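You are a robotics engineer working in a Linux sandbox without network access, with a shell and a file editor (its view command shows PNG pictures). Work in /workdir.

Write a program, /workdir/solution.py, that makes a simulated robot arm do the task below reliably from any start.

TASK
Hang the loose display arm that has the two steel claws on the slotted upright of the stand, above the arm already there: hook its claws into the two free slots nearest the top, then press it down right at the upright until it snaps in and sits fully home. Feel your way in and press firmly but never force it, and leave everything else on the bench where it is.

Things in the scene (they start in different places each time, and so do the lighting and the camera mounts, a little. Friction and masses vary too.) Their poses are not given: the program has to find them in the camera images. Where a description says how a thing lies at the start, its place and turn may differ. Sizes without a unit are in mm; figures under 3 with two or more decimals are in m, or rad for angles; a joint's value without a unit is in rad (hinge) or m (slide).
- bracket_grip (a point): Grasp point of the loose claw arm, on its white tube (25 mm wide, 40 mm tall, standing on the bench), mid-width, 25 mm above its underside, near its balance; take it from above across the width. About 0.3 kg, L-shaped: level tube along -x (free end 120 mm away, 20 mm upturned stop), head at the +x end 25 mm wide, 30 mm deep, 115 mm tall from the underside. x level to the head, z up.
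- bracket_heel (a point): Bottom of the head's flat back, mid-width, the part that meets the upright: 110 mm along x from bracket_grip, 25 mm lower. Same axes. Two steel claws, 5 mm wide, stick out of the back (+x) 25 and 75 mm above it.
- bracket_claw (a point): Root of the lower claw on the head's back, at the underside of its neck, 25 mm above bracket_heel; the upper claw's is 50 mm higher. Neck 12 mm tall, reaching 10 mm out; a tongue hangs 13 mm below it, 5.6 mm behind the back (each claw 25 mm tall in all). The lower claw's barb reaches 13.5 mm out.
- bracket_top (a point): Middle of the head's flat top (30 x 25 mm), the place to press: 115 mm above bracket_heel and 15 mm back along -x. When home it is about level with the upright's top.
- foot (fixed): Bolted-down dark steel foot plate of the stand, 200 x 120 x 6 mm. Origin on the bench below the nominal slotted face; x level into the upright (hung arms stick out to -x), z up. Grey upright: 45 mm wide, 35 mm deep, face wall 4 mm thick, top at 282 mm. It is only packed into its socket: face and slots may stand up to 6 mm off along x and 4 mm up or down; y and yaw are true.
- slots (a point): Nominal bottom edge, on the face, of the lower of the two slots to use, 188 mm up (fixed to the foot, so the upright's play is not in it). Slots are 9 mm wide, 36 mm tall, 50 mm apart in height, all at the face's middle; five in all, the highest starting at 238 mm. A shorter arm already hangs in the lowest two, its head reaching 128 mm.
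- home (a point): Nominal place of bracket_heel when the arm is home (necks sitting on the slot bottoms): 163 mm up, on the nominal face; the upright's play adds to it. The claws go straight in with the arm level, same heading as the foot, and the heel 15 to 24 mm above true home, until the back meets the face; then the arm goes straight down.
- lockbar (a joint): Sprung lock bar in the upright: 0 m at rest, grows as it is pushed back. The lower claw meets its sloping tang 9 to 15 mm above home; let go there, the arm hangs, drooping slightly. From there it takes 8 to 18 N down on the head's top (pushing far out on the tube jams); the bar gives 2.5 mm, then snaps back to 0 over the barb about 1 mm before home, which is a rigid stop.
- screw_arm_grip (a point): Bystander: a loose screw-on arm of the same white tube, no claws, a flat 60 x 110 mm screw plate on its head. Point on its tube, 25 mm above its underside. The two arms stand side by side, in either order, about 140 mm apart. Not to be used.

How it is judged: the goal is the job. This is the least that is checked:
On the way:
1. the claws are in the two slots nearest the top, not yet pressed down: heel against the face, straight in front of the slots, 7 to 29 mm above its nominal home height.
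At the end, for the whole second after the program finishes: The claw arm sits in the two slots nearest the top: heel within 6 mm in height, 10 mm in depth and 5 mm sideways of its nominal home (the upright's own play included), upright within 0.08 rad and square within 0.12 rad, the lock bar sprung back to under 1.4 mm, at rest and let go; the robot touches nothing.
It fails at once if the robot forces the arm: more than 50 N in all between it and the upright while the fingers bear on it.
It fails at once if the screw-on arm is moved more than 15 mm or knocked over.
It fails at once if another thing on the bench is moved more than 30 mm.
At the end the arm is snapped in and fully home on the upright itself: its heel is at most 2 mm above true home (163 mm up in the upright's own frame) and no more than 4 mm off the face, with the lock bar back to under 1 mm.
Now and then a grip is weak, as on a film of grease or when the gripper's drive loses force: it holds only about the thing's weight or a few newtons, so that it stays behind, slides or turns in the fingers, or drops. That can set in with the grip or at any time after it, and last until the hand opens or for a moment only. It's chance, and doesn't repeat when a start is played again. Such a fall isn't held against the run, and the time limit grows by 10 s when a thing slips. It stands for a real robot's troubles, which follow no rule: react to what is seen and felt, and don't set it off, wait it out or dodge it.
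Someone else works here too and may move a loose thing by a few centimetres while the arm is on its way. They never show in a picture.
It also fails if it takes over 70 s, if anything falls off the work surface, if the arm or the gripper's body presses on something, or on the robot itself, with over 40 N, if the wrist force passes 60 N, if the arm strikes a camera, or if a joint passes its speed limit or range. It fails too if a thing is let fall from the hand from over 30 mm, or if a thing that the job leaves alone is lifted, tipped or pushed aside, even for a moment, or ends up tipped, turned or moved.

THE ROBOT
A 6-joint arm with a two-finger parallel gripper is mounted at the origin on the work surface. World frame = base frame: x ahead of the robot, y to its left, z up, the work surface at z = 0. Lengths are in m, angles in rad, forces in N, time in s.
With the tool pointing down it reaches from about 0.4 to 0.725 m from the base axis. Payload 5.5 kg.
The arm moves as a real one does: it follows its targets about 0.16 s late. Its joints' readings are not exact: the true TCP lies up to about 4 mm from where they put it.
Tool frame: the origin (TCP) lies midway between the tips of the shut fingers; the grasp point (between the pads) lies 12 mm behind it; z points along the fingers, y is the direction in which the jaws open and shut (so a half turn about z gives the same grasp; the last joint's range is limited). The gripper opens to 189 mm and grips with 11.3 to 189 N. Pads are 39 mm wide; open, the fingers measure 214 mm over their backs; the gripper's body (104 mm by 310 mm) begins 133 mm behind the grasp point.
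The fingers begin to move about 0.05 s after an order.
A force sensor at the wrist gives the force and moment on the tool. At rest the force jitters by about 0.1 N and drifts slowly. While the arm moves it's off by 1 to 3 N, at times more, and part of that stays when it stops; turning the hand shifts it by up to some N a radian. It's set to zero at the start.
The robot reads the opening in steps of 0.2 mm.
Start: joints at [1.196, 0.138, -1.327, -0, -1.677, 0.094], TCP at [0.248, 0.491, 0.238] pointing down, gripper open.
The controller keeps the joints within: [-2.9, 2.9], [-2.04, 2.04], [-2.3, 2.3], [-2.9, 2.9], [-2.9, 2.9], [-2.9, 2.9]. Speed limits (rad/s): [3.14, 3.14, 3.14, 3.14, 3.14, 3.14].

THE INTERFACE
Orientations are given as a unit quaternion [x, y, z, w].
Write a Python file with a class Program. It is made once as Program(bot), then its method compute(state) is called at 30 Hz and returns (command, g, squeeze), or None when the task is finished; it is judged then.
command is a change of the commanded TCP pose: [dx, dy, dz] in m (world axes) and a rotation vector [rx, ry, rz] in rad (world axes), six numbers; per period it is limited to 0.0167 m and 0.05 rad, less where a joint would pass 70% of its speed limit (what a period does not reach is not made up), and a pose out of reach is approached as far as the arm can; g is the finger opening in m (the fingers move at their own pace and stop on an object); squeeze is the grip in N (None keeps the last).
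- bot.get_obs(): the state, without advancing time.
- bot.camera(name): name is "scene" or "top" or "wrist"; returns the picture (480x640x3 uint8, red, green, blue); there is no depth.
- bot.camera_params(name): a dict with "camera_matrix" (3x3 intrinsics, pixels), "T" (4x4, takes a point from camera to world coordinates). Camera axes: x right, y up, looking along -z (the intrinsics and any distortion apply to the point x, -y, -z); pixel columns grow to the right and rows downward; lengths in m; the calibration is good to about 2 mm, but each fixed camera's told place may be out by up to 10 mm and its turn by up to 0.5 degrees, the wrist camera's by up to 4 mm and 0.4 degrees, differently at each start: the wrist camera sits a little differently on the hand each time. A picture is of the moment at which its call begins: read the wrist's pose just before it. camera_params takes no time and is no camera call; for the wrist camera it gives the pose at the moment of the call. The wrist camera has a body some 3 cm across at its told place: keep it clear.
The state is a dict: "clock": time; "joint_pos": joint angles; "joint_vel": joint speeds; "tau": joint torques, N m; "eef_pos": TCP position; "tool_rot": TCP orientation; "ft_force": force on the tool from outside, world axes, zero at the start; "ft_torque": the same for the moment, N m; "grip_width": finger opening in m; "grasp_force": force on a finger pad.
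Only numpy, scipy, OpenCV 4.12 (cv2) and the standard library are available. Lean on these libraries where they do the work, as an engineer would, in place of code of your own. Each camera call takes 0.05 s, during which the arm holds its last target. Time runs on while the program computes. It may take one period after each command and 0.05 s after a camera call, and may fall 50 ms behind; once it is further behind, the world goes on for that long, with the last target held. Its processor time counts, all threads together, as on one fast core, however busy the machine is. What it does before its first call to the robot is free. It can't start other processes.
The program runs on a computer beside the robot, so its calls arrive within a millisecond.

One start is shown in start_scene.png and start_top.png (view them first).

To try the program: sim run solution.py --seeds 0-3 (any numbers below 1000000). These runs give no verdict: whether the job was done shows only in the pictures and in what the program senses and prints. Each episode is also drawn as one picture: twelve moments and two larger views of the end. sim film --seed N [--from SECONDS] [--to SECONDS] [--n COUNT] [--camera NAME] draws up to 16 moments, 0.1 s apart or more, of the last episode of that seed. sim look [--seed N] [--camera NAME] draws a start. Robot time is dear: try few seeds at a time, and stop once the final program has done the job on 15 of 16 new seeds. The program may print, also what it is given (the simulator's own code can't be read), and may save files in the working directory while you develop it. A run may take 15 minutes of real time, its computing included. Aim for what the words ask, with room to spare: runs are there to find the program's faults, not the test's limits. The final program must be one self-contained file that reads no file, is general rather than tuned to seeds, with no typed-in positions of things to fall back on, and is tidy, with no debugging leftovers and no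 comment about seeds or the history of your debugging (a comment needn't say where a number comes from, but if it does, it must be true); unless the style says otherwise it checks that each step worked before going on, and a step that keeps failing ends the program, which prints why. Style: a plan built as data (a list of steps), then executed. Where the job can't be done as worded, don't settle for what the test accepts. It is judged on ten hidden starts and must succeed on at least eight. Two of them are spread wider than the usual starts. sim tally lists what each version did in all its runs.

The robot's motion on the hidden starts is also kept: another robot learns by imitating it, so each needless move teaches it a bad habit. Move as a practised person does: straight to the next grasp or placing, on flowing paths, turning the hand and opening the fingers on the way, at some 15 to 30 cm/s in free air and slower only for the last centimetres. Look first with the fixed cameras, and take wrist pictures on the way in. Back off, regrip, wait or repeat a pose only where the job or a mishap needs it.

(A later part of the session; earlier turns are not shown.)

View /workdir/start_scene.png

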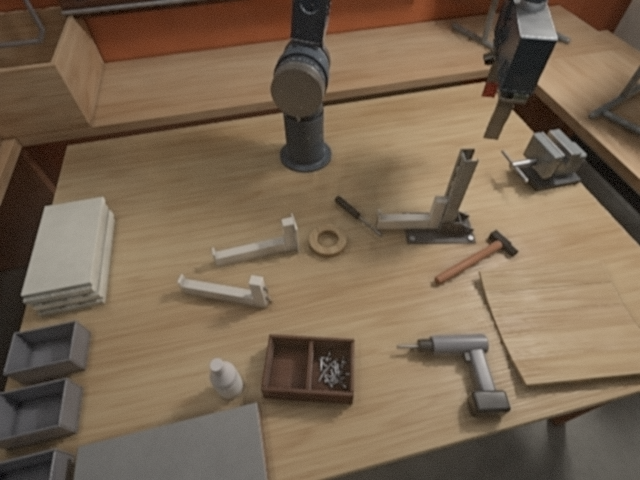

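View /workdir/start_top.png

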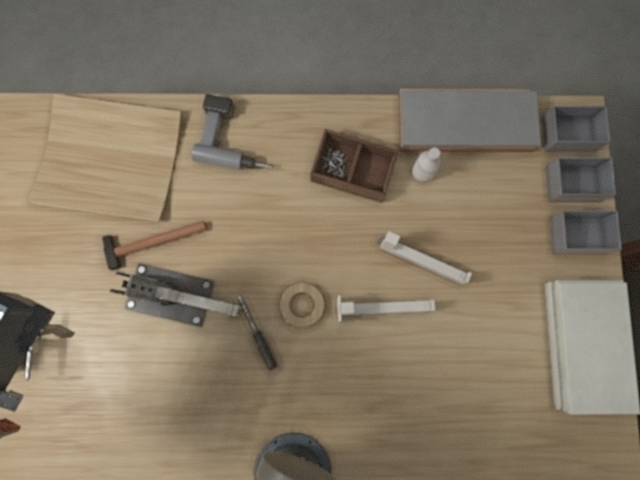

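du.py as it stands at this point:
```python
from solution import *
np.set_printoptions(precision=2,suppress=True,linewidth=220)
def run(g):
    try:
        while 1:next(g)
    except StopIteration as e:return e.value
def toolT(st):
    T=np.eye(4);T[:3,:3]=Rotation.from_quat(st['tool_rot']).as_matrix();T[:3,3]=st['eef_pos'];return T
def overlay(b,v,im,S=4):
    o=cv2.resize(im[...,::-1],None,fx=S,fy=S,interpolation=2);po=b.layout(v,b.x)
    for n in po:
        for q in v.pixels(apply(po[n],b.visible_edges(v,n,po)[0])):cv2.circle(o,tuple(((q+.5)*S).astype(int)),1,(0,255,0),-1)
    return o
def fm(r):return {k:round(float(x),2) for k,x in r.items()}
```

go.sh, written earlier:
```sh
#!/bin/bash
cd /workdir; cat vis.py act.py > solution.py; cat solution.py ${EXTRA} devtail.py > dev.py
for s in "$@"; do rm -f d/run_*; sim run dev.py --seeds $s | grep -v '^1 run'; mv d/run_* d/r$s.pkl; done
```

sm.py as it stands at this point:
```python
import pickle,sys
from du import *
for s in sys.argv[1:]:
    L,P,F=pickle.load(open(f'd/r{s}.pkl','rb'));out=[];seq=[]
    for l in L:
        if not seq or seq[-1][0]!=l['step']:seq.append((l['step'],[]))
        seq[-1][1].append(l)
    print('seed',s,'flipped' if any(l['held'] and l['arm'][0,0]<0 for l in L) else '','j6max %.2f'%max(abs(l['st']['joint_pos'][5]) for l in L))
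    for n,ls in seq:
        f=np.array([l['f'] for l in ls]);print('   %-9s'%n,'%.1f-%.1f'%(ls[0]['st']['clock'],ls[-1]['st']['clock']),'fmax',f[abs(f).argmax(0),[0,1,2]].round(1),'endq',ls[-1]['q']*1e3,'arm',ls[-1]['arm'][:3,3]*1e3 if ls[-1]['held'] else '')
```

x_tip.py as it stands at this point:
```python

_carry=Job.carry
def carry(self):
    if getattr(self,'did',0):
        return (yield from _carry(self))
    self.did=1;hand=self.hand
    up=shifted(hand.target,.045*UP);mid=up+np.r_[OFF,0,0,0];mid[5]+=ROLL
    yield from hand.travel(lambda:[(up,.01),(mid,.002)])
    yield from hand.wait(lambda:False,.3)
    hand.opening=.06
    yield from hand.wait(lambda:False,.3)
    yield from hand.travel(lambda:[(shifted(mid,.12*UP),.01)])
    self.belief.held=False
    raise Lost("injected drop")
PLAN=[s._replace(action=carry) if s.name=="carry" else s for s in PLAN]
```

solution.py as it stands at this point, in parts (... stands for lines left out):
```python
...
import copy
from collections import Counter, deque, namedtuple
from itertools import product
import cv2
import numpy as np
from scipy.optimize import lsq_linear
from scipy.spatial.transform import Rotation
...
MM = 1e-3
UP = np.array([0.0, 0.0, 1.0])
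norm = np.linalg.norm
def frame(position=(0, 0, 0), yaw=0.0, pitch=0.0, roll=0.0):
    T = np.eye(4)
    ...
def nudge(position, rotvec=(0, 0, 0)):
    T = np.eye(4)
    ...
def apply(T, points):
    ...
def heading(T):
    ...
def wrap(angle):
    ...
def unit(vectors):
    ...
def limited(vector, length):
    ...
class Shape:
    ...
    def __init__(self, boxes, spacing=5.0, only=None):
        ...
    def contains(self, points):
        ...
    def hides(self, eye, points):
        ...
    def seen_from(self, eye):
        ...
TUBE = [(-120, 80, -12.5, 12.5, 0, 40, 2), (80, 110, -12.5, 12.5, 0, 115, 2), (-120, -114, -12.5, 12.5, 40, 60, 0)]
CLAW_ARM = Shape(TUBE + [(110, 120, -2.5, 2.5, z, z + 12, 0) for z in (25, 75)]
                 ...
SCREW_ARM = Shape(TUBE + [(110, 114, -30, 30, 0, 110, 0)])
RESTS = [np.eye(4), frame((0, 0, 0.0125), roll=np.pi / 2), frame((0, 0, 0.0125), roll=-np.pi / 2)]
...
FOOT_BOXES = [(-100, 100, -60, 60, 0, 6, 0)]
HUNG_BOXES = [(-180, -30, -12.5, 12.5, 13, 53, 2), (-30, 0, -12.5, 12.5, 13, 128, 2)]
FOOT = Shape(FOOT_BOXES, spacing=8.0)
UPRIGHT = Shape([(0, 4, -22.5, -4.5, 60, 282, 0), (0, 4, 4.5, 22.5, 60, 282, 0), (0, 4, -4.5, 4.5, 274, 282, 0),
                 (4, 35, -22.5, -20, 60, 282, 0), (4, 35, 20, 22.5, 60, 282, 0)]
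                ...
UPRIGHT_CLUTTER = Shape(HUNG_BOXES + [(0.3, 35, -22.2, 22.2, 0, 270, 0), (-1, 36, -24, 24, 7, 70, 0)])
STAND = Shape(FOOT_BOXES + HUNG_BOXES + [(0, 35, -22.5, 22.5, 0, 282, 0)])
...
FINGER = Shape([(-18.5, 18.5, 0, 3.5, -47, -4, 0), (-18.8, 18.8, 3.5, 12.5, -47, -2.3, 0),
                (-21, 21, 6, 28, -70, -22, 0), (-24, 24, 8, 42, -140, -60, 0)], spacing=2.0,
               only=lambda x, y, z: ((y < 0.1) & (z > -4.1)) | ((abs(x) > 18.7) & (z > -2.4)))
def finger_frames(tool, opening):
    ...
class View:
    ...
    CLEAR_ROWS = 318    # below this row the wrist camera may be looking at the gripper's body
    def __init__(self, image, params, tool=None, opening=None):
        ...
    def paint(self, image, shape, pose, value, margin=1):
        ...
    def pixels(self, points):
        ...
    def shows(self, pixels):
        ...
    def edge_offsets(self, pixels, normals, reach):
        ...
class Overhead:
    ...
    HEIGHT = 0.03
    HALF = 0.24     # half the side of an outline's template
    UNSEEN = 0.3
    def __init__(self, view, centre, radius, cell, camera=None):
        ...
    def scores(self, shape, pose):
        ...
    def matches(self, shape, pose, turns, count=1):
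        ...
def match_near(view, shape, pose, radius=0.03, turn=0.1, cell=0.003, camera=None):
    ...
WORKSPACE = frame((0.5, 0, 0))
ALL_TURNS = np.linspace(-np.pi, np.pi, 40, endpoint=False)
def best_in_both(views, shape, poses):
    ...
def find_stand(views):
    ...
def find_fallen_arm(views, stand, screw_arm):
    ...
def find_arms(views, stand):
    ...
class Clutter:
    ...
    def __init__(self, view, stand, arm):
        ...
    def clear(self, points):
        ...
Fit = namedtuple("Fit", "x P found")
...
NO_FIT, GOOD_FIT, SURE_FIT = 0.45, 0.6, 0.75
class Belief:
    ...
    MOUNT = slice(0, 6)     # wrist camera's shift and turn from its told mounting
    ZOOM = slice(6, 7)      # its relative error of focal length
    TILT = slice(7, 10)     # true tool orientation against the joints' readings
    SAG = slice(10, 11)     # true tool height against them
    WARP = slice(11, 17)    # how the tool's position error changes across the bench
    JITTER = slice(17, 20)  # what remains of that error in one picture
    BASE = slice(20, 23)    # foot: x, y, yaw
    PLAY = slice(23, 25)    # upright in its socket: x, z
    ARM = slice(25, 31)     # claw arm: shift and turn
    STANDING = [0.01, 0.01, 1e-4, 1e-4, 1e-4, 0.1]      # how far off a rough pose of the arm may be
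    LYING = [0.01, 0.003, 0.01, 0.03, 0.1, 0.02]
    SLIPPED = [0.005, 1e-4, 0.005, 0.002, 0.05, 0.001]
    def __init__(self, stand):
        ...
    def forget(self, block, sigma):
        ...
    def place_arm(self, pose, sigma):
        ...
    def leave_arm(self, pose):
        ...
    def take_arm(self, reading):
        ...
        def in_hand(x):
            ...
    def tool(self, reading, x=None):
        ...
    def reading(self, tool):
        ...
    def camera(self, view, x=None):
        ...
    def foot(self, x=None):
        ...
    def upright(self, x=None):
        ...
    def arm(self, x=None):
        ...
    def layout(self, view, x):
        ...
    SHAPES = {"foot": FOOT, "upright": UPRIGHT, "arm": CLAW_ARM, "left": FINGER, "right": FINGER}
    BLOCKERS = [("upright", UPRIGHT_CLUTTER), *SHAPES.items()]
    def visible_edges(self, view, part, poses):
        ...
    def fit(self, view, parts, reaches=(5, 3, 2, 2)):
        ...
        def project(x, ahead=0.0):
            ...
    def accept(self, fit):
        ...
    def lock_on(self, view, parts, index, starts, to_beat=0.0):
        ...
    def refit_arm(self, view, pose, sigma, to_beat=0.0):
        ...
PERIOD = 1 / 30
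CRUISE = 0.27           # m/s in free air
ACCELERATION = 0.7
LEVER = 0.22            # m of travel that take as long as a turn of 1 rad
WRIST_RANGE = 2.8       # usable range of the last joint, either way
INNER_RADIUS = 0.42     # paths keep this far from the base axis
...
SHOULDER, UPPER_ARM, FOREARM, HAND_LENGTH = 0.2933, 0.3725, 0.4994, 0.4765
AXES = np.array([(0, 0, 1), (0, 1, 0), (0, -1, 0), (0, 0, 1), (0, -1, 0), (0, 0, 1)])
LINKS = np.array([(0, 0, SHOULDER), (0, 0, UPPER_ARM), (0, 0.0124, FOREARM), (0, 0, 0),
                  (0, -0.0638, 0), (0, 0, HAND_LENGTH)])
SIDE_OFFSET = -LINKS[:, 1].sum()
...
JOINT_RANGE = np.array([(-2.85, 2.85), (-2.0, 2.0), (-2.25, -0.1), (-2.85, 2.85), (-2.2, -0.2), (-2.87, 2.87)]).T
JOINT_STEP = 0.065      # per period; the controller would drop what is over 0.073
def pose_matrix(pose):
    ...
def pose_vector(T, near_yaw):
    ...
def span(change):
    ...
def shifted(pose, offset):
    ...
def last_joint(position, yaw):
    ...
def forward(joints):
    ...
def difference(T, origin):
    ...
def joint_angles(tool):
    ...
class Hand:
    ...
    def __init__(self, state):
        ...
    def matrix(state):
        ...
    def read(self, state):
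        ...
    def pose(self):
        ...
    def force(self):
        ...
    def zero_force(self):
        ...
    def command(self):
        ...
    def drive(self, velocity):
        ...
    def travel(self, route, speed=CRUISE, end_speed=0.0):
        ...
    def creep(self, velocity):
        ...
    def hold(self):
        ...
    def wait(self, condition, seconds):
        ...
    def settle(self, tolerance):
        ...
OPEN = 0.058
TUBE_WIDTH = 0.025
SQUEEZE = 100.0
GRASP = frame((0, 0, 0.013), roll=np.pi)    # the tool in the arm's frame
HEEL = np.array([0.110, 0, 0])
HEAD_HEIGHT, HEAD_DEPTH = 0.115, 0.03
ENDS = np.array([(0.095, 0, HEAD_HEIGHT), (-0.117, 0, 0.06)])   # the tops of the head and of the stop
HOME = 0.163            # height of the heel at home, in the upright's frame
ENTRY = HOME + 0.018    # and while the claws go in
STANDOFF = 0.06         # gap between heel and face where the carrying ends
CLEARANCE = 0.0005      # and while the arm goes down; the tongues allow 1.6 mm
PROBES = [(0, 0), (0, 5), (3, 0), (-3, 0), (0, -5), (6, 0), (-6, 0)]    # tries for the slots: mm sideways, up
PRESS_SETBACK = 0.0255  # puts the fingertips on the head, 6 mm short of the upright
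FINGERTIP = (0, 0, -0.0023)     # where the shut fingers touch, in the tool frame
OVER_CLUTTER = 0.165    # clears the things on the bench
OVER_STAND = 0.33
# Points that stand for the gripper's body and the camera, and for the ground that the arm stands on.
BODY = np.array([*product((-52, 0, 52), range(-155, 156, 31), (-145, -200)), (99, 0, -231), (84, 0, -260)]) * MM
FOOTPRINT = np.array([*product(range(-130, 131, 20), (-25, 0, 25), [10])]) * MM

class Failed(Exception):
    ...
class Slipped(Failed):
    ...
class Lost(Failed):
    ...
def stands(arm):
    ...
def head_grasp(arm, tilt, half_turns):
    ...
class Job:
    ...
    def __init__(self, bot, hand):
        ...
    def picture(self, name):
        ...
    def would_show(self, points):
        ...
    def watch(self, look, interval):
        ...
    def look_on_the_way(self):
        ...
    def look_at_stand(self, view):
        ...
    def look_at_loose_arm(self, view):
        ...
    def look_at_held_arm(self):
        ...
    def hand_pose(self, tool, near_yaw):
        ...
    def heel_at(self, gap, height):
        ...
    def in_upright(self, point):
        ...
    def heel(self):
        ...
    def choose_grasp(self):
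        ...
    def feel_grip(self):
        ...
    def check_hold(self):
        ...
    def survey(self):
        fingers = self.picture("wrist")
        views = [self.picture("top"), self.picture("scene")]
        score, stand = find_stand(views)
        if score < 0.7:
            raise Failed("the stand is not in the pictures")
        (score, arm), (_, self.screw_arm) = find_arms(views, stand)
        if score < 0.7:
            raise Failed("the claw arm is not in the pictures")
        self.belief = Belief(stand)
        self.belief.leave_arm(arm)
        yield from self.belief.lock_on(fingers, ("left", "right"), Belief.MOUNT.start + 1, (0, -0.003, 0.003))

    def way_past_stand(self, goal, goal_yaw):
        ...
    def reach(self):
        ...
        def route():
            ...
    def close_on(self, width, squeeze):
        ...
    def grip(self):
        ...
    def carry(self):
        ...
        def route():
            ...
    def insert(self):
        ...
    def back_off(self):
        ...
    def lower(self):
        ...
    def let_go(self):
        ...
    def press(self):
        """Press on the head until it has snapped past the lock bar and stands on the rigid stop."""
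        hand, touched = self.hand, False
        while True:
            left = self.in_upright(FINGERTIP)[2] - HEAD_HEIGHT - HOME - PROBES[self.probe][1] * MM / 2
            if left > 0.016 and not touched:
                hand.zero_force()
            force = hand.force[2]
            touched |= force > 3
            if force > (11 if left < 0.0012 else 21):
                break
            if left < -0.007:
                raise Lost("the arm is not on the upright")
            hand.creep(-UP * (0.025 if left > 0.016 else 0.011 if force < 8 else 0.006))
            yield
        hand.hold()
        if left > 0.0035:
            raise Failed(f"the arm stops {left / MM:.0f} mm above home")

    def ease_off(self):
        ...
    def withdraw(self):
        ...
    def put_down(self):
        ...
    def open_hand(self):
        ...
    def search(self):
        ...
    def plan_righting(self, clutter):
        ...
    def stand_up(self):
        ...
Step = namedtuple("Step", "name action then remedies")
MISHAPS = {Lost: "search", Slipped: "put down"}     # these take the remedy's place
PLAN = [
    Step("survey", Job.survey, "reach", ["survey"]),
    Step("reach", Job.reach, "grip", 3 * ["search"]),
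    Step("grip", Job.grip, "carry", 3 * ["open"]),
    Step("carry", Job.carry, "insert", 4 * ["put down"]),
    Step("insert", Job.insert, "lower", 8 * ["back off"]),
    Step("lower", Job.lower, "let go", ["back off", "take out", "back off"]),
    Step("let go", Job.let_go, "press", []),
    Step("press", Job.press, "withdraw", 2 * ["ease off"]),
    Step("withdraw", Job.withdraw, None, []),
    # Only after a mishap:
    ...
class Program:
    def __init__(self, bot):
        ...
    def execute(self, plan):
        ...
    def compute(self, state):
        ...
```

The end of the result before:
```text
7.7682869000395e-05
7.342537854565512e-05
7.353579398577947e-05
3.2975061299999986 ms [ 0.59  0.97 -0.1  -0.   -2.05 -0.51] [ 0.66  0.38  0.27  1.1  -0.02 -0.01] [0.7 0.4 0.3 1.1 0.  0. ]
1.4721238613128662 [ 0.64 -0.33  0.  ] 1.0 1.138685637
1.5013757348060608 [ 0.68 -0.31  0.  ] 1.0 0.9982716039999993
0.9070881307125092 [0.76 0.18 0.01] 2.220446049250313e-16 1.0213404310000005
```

```bash
cd /workdir && python3 - <<'E'
import pickle
from du import *
for s in (0,1,3,4,5,6,7,8,10):
    L,P,F=pickle.load(open(f'd/r{s}.pkl','rb'))
    V=[View(p[3],p[2]) for p in P[:3] if p[0]!='wrist']
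    s0,stand=find_stand(V);(s1,arm),(s2,screw)=find_arms(V,stand);s3,a=find_fallen_arm(V,stand,screw)
    print(s,np.array([s0,s1,s2,s3]),norm(a-arm).round(3))
E
sed -i 's/        if score < 0.7:\n            raise Failed("the claw arm is not on/X/' act.py
python3 - <<'E'
a=open('/workdir/act.py').read()
o='''        if score < 0.7:
            raise Failed("the claw arm is not on the bench")'''
assert o in a
open('/workdir/act.py','w').write(a.replace(o,o.replace('0.7','1.0')))
E
sed -i 's/hand.opening=.06/hand.opening=.12/; s/up=shifted(hand.target,.045\*UP)/up=shifted(hand.target,.05*UP)/' x_tip.py
(cat x_tip.py; echo "OFF,ROLL=(.0,.03,.05),-1.0")>x.py; EXTRA=x.py ./go.sh 2; python3 sm.py 2; cp pics/$(ls -t pics | head -1) d/last.png
```

View /workdir/d/last.png

```text
0 [1.36 1.67 1.54 1.67] 0.0
1 [1.47 1.55 1.61 1.55] 0.0
3 [1.35 1.51 1.5  1.57] 0.0
4 [1.58 1.23 1.4  1.23] 0.0
5 [1.15 1.53 1.6  1.53] 0.0
6 [1.31 1.36 1.27 1.36] 0.0
7 [1.45 1.53 1.49 1.53] 0.0
8 [1.35 1.21 1.16 1.21] 0.0
10 [1.35 1.57 1.6  1.58] 0.0
seed 2: ran (27.68 s, 0.53 s of it while the program computed)
  peaks (forces smoothed over 0.04 s; joint_speed as a share of its limit): {'wrist_N': 15.02, 'joint_speed': 0.62}; upsets: ['bracket was moved 19 mm at 3.9 s']
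  printed:
    8.3 s, step 'carry': injected drop.
    The claw arm is snapped in and home.
seed 2 drawn, picture: /workdir/pics/film_39_2.png
seed 2  j6max 2.87
   survey    0.0-0.0 fmax [0. 0. 0.] endq [130.83 361.8  238.03] arm 
   reach     0.3-5.2 fmax [-3.8  4.5  4.3] endq [-561.31 -232.59   19.53] arm 
   grip      5.2-5.4 fmax [ 0.4  0.4 -0.9] endq [-561.69 -233.76   15.58] arm 
   carry     5.4-8.2 fmax [-2.6 -4.4 -9.9] endq [-417.57 -219.54  196.3 ] arm [-0.29  0.   14.63]
   search    8.3-12.5 fmax [-3.6 -6.6 -4.6] endq [107.12 321.48 333.77] arm 
   reach     12.5-17.5 fmax [-4.1 -3.8  4.7] endq [-509.65 -239.76   20.61] arm 
   grip      17.5-17.7 fmax [-0.4  0.5 -1. ] endq [-510.34 -238.91   15.89] arm 
   carry     17.7-20.3 fmax [ 5.3 -4.6 10.7] endq [-91.95  -5.26 213.09] arm [ 0.18  0.01 14.72]
   insert    20.4-22.5 fmax [-1.7 -1.2  2.6] endq [ -1.12   0.17 181.58] arm [ 0.27 -0.   14.71]
   lower     22.5-23.2 fmax [-0.6 -0.5  0.6] endq [ -0.11   0.19 172.09] arm [ 0.27 -0.   14.71]
   let go    23.3-24.4 fmax [-2.3 -1.5  6.8] endq [-40.28  -0.08 300.27] arm 
   press     24.4-25.8 fmax [ 3.2  0.8 10.9] endq [-25.18  -0.34 275.62] arm 
   withdraw  25.8-26.2 fmax [-2.5  1.2 16.9] endq [-25.38  -0.1  298.31] arm 
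   end       26.3-26.3 fmax [-0.2  0.5  0.1] endq [-25.31  -0.18 299.9 ] arm
```

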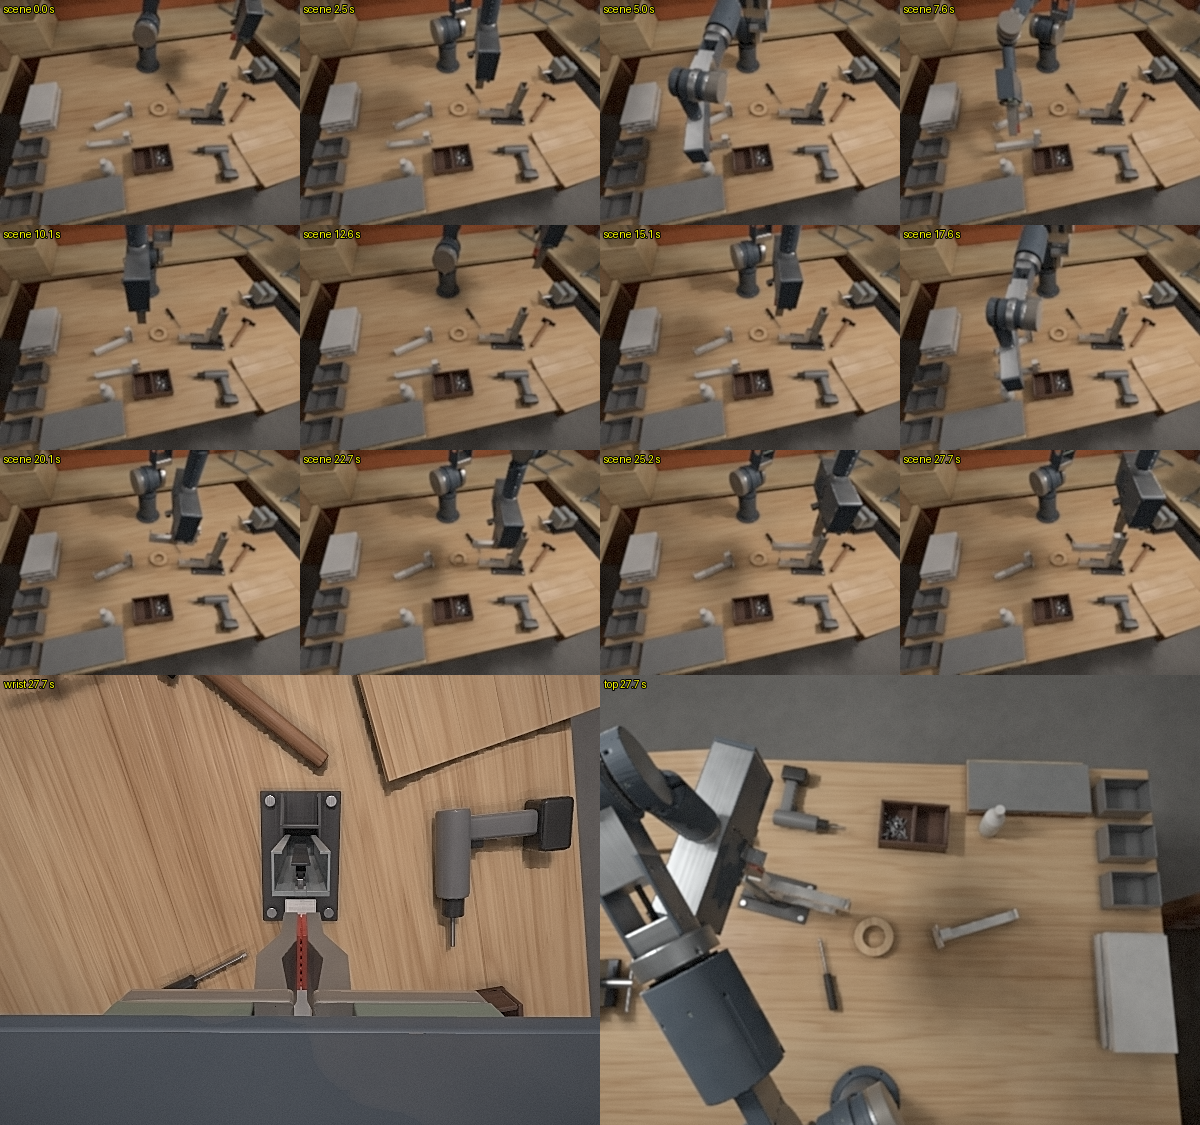

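```bash
cd /workdir && cat > x_tip.py <<'E'

_carry=Job.carry
def carry(self):
    if getattr(self,'did',0):
        return (yield from _carry(self))
    self.did=1;hand=self.hand
    up=shifted(hand.target,.02*UP);mid=up+np.r_[OFF,0,0,0];mid[5]+=ROLL
    low=shifted(mid,-.011*UP)
    yield from hand.travel(lambda:[(up,.01),(mid,.002),(low,.001)],.12)
    yield from hand.wait(lambda:False,.3)
    hand.opening=.04
    yield from hand.wait(lambda:False,.3)
    yield from hand.travel(lambda:[(shifted(low,-.1*pose_matrix(low)[:3,2]),.01)])
    self.belief.held=False
    raise Lost("injected drop")
PLAN=[s._replace(action=carry) if s.name=="carry" else s for s in PLAN]
E
(cat x_tip.py; echo "OFF,ROLL=(.01,.0,.0),-.55")>x.py; EXTRA=x.py ./go.sh 2; python3 sm.py 2; cp pics/$(ls -t pics | head -1) d/last.png
```

View /workdir/d/last.png

```text
seed 2: ran (37.74 s, 0.47 s of it while the program computed)
  peaks (forces smoothed over 0.04 s; joint_speed as a share of its limit): {'wrist_N': 12.74, 'joint_speed': 0.62}; upsets: ['bracket was moved 19 mm at 4.1 s']
  printed:
    8.3 s, step 'carry': injected drop.
    The claw arm is snapped in and home.
seed 2 drawn, picture: /workdir/pics/film_40_2.png
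seed 2  j6max 2.32
   survey    0.0-0.0 fmax [0. 0. 0.] endq [130.83 361.8  238.03] arm 
   reach     0.4-5.2 fmax [-3.9  5.   4.4] endq [-561.48 -233.69   19.56] arm 
   grip      5.3-5.5 fmax [ 0.4 -0.9  1.3] endq [-561.9  -234.43   15.62] arm 
   carry     5.5-8.2 fmax [ -2.3  -4.7 -10.2] endq [-451.78 -201.85   69.22] arm [-0.19  0.   14.71]
   search    8.3-12.6 fmax [-4.2 -4.8 -4.5] endq [102.44 323.92 330.64] arm 
   reach for head 12.6-17.1 fmax [-4.8  2.8 -4.5] endq [-490.18 -116.22   16.43] arm 
   stand up  17.1-24.1 fmax [ 8.   6.3 -8.9] endq [-674.84    1.21  145.71] arm 
   reach     24.1-27.0 fmax [-3.2  5.6  9. ] endq [-593.81   53.48   20.89] arm 
   grip      27.0-27.2 fmax [-0.8  0.6  4.1] endq [-593.17   54.09   15.72] arm 
   carry     27.2-30.5 fmax [-4.7 -5.8 13.3] endq [-93.91  -1.31 211.38] arm [-0.06  0.05 14.44]
   insert    30.5-32.7 fmax [-2.8 -0.7  2.5] endq [ -1.26   0.06 181.59] arm [-0.22  0.05 14.47]
   lower     32.7-33.4 fmax [-5.3  0.4  5.7] endq [ -0.55  -0.01 172.34] arm [-0.22  0.05 14.47]
   let go    33.5-34.6 fmax [-5.3 -2.1  7. ] endq [-40.56  -0.47 300.01] arm 
   press     34.6-35.8 fmax [ 2.1 -0.8  9. ] endq [-25.44  -0.08 276.75] arm 
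   withdraw  35.9-36.3 fmax [-2.3  1.4 14.2] endq [-25.69   0.2  299.62] arm 
   end       36.3-36.3 fmax [-0.2  0.2  0.6] endq [-25.61   0.11 301.19] arm
```

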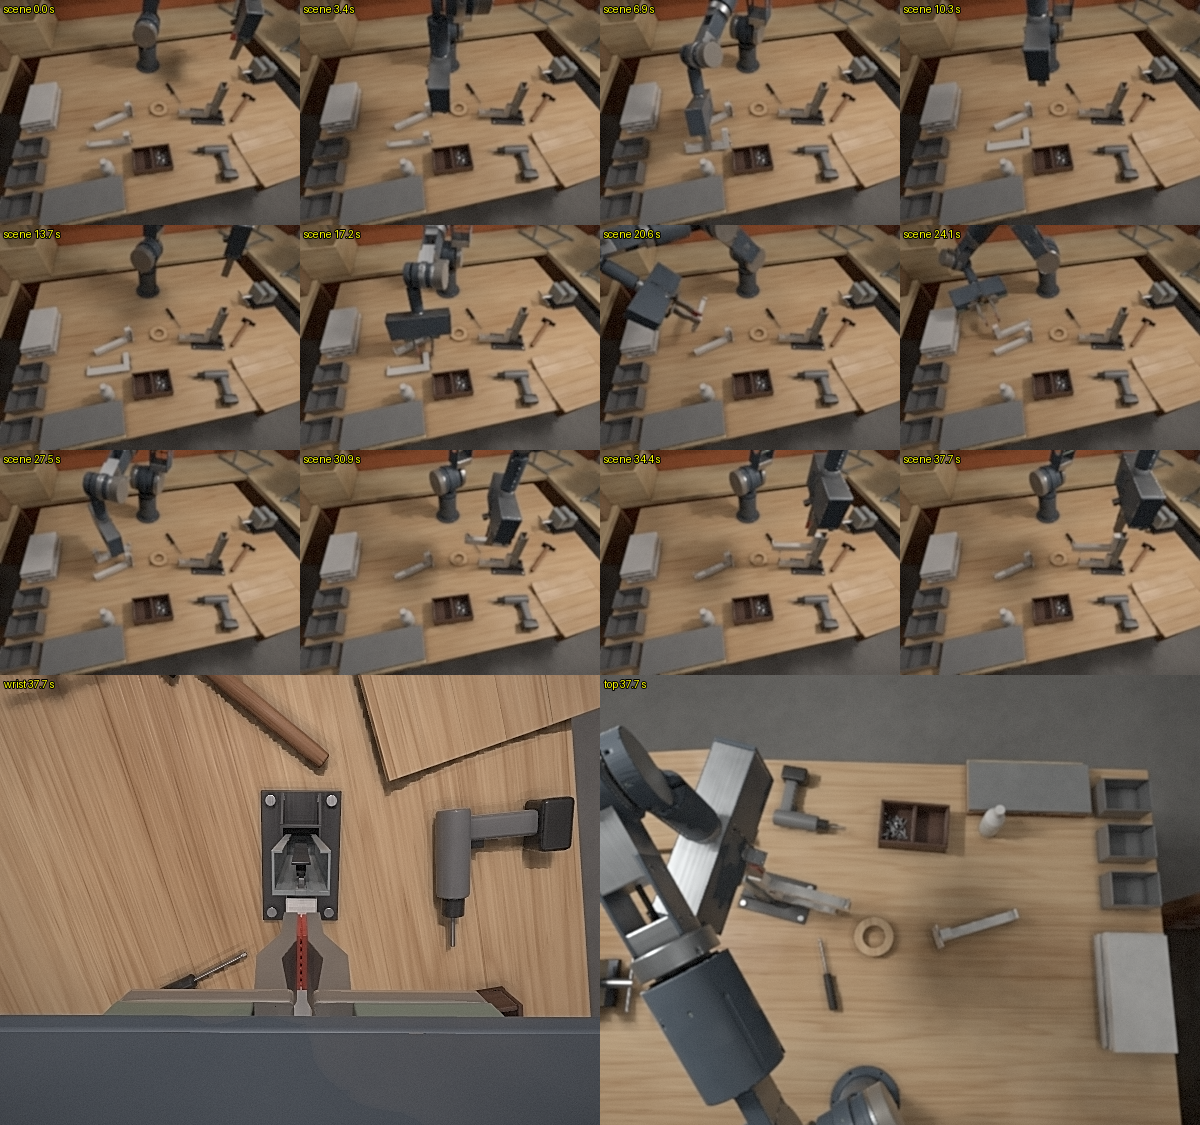

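```bash
cd /workdir && python3 - <<'E'
import pickle
from du import *
import matplotlib;matplotlib.use('Agg');import matplotlib.pyplot as plt
plt.figure(figsize=(12,6))
for s in (0,1,2,3,4,5,6,7,8,10):
    L,P,F=pickle.load(open(f'd/r{s}.pkl','rb'))
    ls=[l for l in L if l['step']=='press']+[l for l in L if l['step']=='withdraw'][:3]
    plt.plot([l['q'][2]*1e3+2.3-278 for l in ls],[l['f'][2] for l in ls],'.-',label=str(s));print(s,ls[-2]['st']['eef_pos'][2]*1e3,ls[-2]['q'][2]*1e3)
plt.legend();plt.grid();plt.xlim(-2,16);plt.savefig('d/a.png')
E
```

View /workdir/d/a.png

```text
Traceback (most recent call last):
  File "<stdin>", line 3, in <module>
ModuleNotFoundError: No module named 'matplotlib'
```

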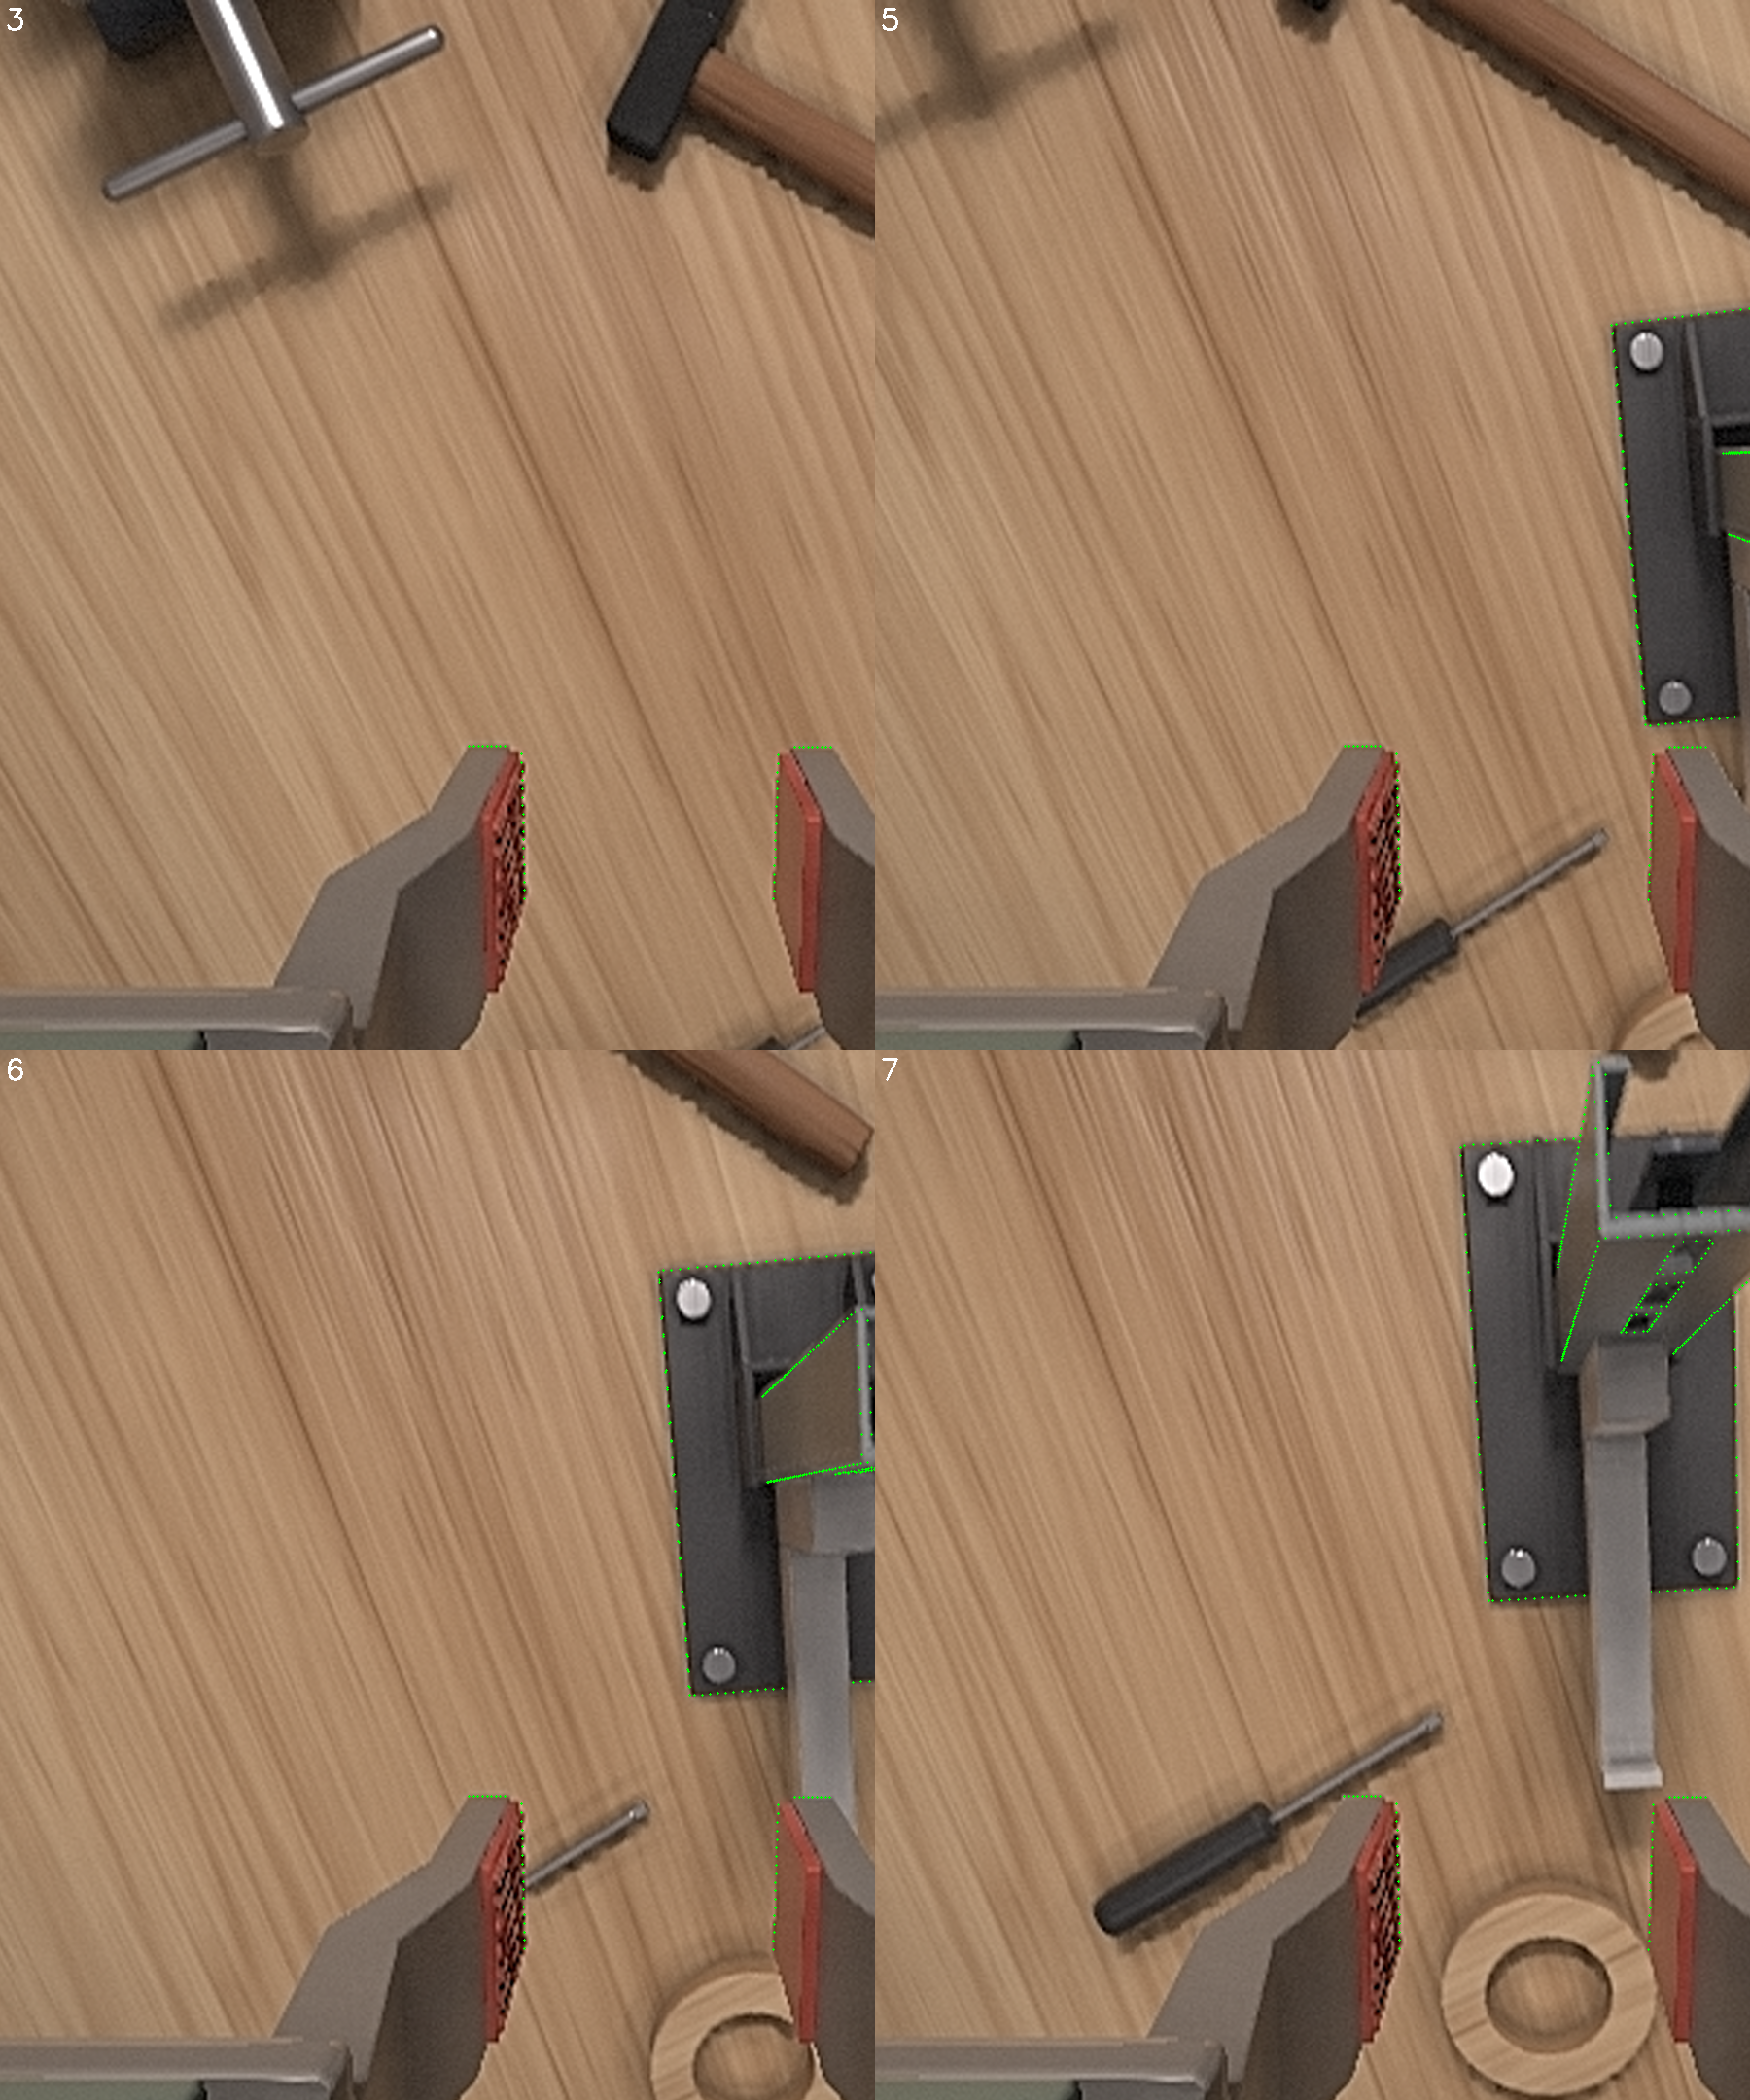

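```bash
cd /workdir && cat > pp.py <<'E'
import pickle,sys
from du import *
for s in sys.argv[1:]:
    L,P,F=pickle.load(open(f'd/r{s}.pkl','rb'))
    ls=[l for l in L if l['step']=='press']+[l for l in L if l['step']=='withdraw'][:3]
    print(s,' '.join('%.1f:%.1f'%(l['q'][2]*1e3+2.3-278,l['f'][2]) for l in ls if l['q'][2]<.288))
E
python3 pp.py 0 1 2 3 4 5 6 7 8 10
```

```text
0 11.9:-1.3 10.8:-1.1 9.9:-1.6 9.3:3.6 9.0:3.3 8.7:3.7 8.4:4.2 8.2:4.5 7.8:-0.6 7.4:1.3 7.0:1.5 6.7:1.8 6.4:1.9 6.1:1.5 5.7:1.7 5.4:1.6 5.0:1.6 4.7:1.9 4.4:2.0 4.0:1.9 3.7:1.9 3.3:2.1 2.9:-0.5 2.4:-0.8 2.0:-0.7 1.6:-0.8 1.3:-0.7 0.9:-0.6 0.6:-0.2 0.4:10.1 0.4:11.7 0.3:15.2 0.3:17.7 0.3:15.2
1 11.9:-0.2 11.4:0.1 11.0:-0.1 10.6:-0.1 10.2:-0.0 9.8:-0.1 9.5:-0.1 9.1:3.3 8.9:5.2 8.7:5.2 8.4:5.5 8.1:5.2 7.7:0.4 7.1:1.6 6.6:1.4 6.2:1.6 5.8:1.8 5.5:2.2 5.1:2.1 4.7:2.0 4.4:2.1 4.0:2.5 3.6:2.7 3.3:2.9 2.9:0.8 2.4:-0.5 2.0:-0.2 1.5:-0.2 1.2:-0.3 0.8:-0.2 0.4:0.2 0.3:8.8 0.2:10.1 0.2:12.8 0.1:14.5 0.2:12.2
2 11.7:-1.0 10.5:-1.0 9.4:-0.8 8.4:-1.1 7.5:-1.4 6.9:2.5 6.6:3.5 6.4:4.2 6.2:4.5 6.0:5.1 5.8:5.6 5.5:5.9 5.2:5.8 4.9:5.8 4.6:5.9 4.2:6.2 3.9:6.3 3.4:-0.0 2.8:-0.6 2.2:-0.7 1.8:-0.6 1.4:-0.1 1.1:5.4 1.1:9.0 1.0:11.7 1.0:14.2 1.0:11.1
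3 12.2:-0.5 11.2:-1.0 10.5:-0.6 10.0:-0.3 9.7:-0.1 9.4:-0.1 9.1:-0.1 8.9:0.1 8.7:4.0 8.5:4.5 8.4:5.1 8.2:5.1 7.9:5.5 7.6:5.7 7.2:0.7 6.7:1.9 6.2:2.3 5.8:2.5 5.5:2.7 5.1:2.8 4.8:3.5 4.4:3.5 4.1:3.9 3.7:2.6 3.3:2.4 2.9:2.4 2.5:2.2 2.1:-0.2 1.7:-0.0 1.3:-0.5 0.9:-0.1 0.5:0.1 0.2:0.1 -0.2:0.4 -0.3:10.3 -0.3:11.9 -0.4:15.0 -0.3:12.0
4 12.2:-0.1 11.8:-0.2 11.5:-0.5 11.2:-0.1 10.8:-0.1 10.5:-0.6 10.2:-0.6 9.8:-0.1 9.6:4.5 9.5:5.4 9.3:5.7 9.0:5.4 8.7:5.8 8.4:5.6 8.1:1.4 7.6:1.3 7.1:2.6 6.8:2.8 6.4:2.9 6.1:3.1 5.9:3.6 5.6:3.7 5.5:4.0 5.3:4.0 5.1:4.2 5.0:4.1 4.8:4.2 4.7:4.5 4.5:5.0 4.4:4.7 4.3:5.0 4.1:5.1 4.0:5.1 3.9:5.0 3.7:5.1 3.6:4.9 3.5:5.2 3.4:5.4 3.2:5.0 2.9:0.0 2.6:-0.5 2.3:-0.5 2.1:-0.6 2.0:-0.4 1.8:-0.2 1.8:-0.3 1.7:0.0 1.6:-0.1 1.5:-0.2 1.4:-0.2 1.3:-0.3 1.2:-0.5 1.1:-0.2 1.0:-0.2 0.8:-0.6 0.7:-0.4 0.6:0.7 0.5:2.7 0.5:3.5 0.5:5.0 0.5:6.3 0.5:7.4 0.5:8.5 0.4:9.8 0.4:10.6 0.4:12.0 0.4:13.0 0.4:14.1 0.4:14.9 0.3:16.4 0.3:17.2 0.3:18.2 0.3:19.5 0.3:20.5 0.3:20.9 0.3:20.6 0.3:20.2 0.3:20.5 0.3:20.3 0.3:20.5 0.3:19.7 0.3:12.3 0.4:10.2 0.4:9.2 0.4:3.1
5 11.4:-1.0 10.5:-1.0 9.7:-0.6 9.1:-1.1 8.6:-0.9 8.3:4.1 8.2:5.7 8.0:6.1 7.7:0.1 7.3:1.5 6.9:2.4 6.6:2.8 6.3:2.9 5.9:3.1 5.6:3.4 5.3:3.9 5.0:3.8 4.6:4.3 4.3:4.3 3.9:4.2 3.6:4.8 3.2:4.9 2.9:0.9 2.3:-0.7 1.8:-1.1 1.4:-0.7 1.0:-0.4 0.6:-0.4 0.3:5.8 0.2:10.5 0.2:13.6 0.1:17.0 0.2:13.7
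6 11.9:-1.4 11.0:-1.3 10.5:-0.8 10.0:-1.0 9.7:-0.6 9.3:-0.6 9.1:-0.6 8.8:-0.2 8.5:-0.7 8.2:2.8 8.0:0.0 7.6:-0.5 7.3:0.8 6.9:0.5 6.6:0.5 6.2:0.7 5.9:0.2 5.5:0.6 5.2:0.3 4.8:0.6 4.4:0.5 4.1:0.3 3.7:0.6 3.3:0.5 2.9:-0.4 2.5:-0.3 2.1:-0.4 1.8:-0.6 1.4:-0.8 1.0:-0.8 0.7:-0.8 0.3:-0.7 0.1:9.3 0.1:11.2 0.0:14.4 -0.0:16.9 -0.0:19.3 -0.1:21.4 -0.1:23.3 -0.1:21.9
7 11.7:-0.4 10.6:-1.0 9.6:-0.9 8.7:0.6 8.1:5.8 7.7:6.6 7.3:0.2 6.8:3.0 6.4:4.0 6.1:4.5 5.9:5.0 5.6:5.4 5.3:5.7 5.0:5.6 4.7:6.0 4.4:5.9 4.0:6.1 3.7:6.3 3.3:6.4 3.0:6.5 2.6:6.6 2.1:-0.1 1.4:-0.9 0.9:-0.8 0.5:-0.6 0.2:-0.8 -0.1:6.9 -0.1:9.5 -0.2:12.4 -0.2:15.8 -0.2:12.2
8 12.2:-0.1 11.8:0.3 11.5:0.3 11.2:0.3 10.9:0.1 10.7:0.5 10.4:0.3 10.1:0.2 9.8:0.2 9.5:0.1 9.2:0.2 8.9:3.0 8.7:3.7 8.5:4.2 8.2:4.1 7.8:4.4 7.5:1.1 7.0:0.5 6.5:1.2 6.1:1.6 5.7:1.2 5.3:1.8 5.0:1.3 4.6:1.8 4.2:1.5 3.9:1.6 3.5:1.6 3.2:1.4 2.8:1.6 2.4:-0.1 2.0:0.2 1.6:-0.1 1.2:0.0 0.9:0.4 0.5:0.3 0.1:0.1 -0.2:7.8 -0.2:10.7 -0.2:13.8 -0.3:16.5 -0.3:14.0
10 11.2:-1.1 10.1:-1.0 9.2:-1.1 8.4:3.1 7.9:4.7 7.6:5.3 7.4:5.7 7.0:0.0 6.6:1.7 6.2:2.2 5.9:3.1 5.6:3.1 5.3:3.0 5.0:3.5 4.7:3.7 4.4:3.6 4.1:3.7 3.8:3.2 3.4:3.0 3.0:3.0 2.6:3.3 2.3:0.1 1.8:-1.2 1.3:-1.1 0.9:-0.8 0.5:-0.7 0.1:-0.9 -0.2:-0.7 -0.4:9.1 -0.4:11.1 -0.5:13.9 -0.4:10.9
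```

```bash
cd /workdir && python3 - <<'E'
a=open('act.py').read()
def between(s,a_,b_,n):
    i=s.index(a_);j=s.index(b_,i) if b_ else len(s)
    return s[:i]+n+s[j:]
a=between(a,"        hand, touched = self.hand, False","            if left < -0.007",'''        hand, resistance = self.hand, 0.0
        while True:
            left = self.in_upright(FINGERTIP)[2] - HEAD_HEIGHT - HOME - PROBES[self.probe][1] * MM / 2
            if left > 0.016 and resistance < 3:
                hand.zero_force()
            force, limit = hand.force[2], FIRM_PRESS
            if left > 0.002:
                resistance = max(resistance, force)
            else:       # the stop shows as a force well above the lock bar's
                limit = np.clip(resistance + 6, 11, FIRM_PRESS)
            if force > limit:
                break
''')
a=a.replace("FINGERTIP = (0,","FIRM_PRESS = 21.0       # N; the lock bar takes 18 at most\nFINGERTIP = (0,")
open('act.py','w').write(a)
E
(cat x_slip.py; echo "WHEN=('carry','1',18,0.028)")>x.py; EXTRA=x.py ./go.sh 1; python3 sm.py 1
(cat x_slip.py; echo "WHEN=('insert','s.job.heel()[0]<0.007',2,0.0255)")>x.py; EXTRA=x.py ./go.sh 9; python3 sm.py 9
```

```text
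seed 1: ran (18.02 s, 0.1 s of it while the program computed)
  peaks (forces smoothed over 0.04 s; joint_speed as a share of its limit): {'wrist_N': 17.56, 'joint_speed': 0.32}
  printed:
    inject 5.1333
    5.2 s, step 'carry': the arm has slipped in the fingers.
    The claw arm is snapped in and home.
seed 1 drawn, picture: /workdir/pics/film_41_1.png
seed 1  j6max 0.95
   survey    0.0-0.0 fmax [0. 0. 0.] endq [101.32 371.41 238.03] arm 
   reach     0.3-4.9 fmax [-5.1  6.1 -3.8] endq [-554.88 -102.09   17.17] arm 
   grip      4.9-5.1 fmax [ 1.4  3.3 -0.6] endq [-554.76 -101.08   11.65] arm 
   carry     5.1-5.2 fmax [3.1 4.2 7.7] endq [-647.99 -159.52   -3.32] arm [ 0.01  0.   15.05]
   put down  5.2-6.1 fmax [2.1 5.3 4.3] endq [-649.21 -162.56    2.19] arm [ 0.4   0.04 14.8 ]
   open      6.2-6.3 fmax [ 4.7  9.5 19.2] endq [-555.63 -104.05   14.62] arm 
   reach     6.3-7.0 fmax [1.5 3.5 1.4] endq [-555.41 -102.27   16.53] arm 
   grip      7.1-7.3 fmax [1.1 6.1 2.1] endq [-555.56 -103.54   11.96] arm 
   carry     7.4-10.7 fmax [ 4.5  5.9 15.1] endq [-90.65  -5.97 210.91] arm [ 0.3   0.03 15.85]
   insert    10.7-12.8 fmax [-2.7 -2.   3.3] endq [ -1.24   0.39 181.63] arm [ 0.42  0.03 15.69]
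   lower     12.8-13.5 fmax [-5.1 -0.3  5.4] endq [ -0.67  -0.11 172.33] arm [ 0.42  0.03 15.69]
   let go    13.6-14.7 fmax [-5.5 -2.6  6. ] endq [-40.82  -1.01 301.14] arm 
   press     14.7-16.1 fmax [-1.9 -1.1 10. ] endq [-25.27   0.26 276.25] arm 
   withdraw  16.1-16.6 fmax [-3.1  1.2 15.1] endq [-25.62   0.64 300.4 ] arm 
   end       16.6-16.6 fmax [ 0.2 -0.4  0.7] endq [-25.55   0.56 301.67] arm 
seed 9: ran (32.16 s, 0.31 s of it while the program computed)
  peaks (forces smoothed over 0.04 s; joint_speed as a share of its limit): {'wrist_N': 19.22, 'joint_speed': 0.26}; upsets: ['bracket was moved 22 mm at 4.1 s']
  printed:
    6.7 s, step 'carry': the arm has slipped in the fingers.
    inject 15.325
    16.3 s, step 'lower': the picture does not show the arm hooked in.
    17.3 s, step 'back off': the arm has slipped in the fingers.
    The claw arm is snapped in and home.
seed 9 drawn, picture: /workdir/pics/film_42_9.png
seed 9  j6max 1.73
   survey    0.0-0.0 fmax [0. 0. 0.] endq [441.23 366.13 238.04] arm 
   reach     0.5-5.3 fmax [-4.9 -3.1  8.6] endq [-351.74  194.75   12.99] arm 
   grip      5.4-5.6 fmax [-0.4  0.5 -0.7] endq [-352.04  195.76    9.3 ] arm 
   carry     5.6-6.6 fmax [ -3.4   4.7 -10.8] endq [-240.68  130.68  158.98] arm [-0.05  0.02 13.42]
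   put down  6.7-10.5 fmax [ 5.4 -5.4 -8.3] endq [-255.55  142.5    -1.2 ] arm [-0.02  0.02 13.3 ]
   open      10.5-10.7 fmax [ 4.   6.  21.3] endq [-352.05  195.32   10.97] arm 
   reach     10.7-11.3 fmax [ 0.4  0.6 -1.2] endq [-351.52  196.89   10.16] arm 
   grip      11.4-11.6 fmax [-0.9 -1.  -2.2] endq [-351.91  196.26    9.55] arm 
   carry     11.6-13.6 fmax [ 4.4 -4.4 -9.3] endq [-82.16   3.69 216.96] arm [ 1.31  0.01 14.47]
   insert    13.7-15.7 fmax [-2.9 -1.3  3.6] endq [ -1.64  -0.07 181.48] arm [ 1.32  0.01 14.51]
   lower     15.8-16.3 fmax [-13.7   3.1  17. ] endq [ -2.03  -0.66 178.02] arm [ 1.32  0.01 14.51]
   back off  16.3-17.3 fmax [-13.3   3.2  16.9] endq [-53.    -0.12 199.08] arm [-8.38  0.01 23.12]
   put down  17.3-21.2 fmax [ 3.5 -5.1  6.9] endq [-260.99  147.65   -2.2 ] arm [-8.38  0.01 23.12]
   open      21.2-21.4 fmax [ 5.6  4.3 17.4] endq [-350.2   196.21   24.48] arm 
   reach     21.4-22.2 fmax [-0.4  2.1  1.6] endq [-350.6   195.26   15.48] arm 
   grip      22.2-22.4 fmax [-1.1 -2.5 -1.1] endq [-350.09  196.08   10.57] arm 
   carry     22.5-24.5 fmax [  4.2  -5.  -11. ] endq [-83.22   4.5  214.19] arm [ 0.66 -0.   14.65]
   insert    24.6-26.6 fmax [-2.5  1.   1.3] endq [ -1.5   -0.09 181.66] arm [ 0.67  0.   14.61]
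   lower     26.6-27.4 fmax [-5.  -0.6  5.5] endq [ -0.81  -0.32 172.5 ] arm [ 0.67  0.   14.61]
   let go    27.5-28.5 fmax [-5.4 -2.1  6.7] endq [-40.06  -0.15 302.05] arm 
   press     28.6-30.2 fmax [ 2.5  1.3 12.2] endq [-25.35  -0.07 275.16] arm 
   withdraw  30.3-30.7 fmax [-1.5  2.5 16.6] endq [-25.37   0.47 299.19] arm 
   end       30.8-30.8 fmax [-0.8 -0.4  1.1] endq [-25.37   0.4  300.49] arm
```

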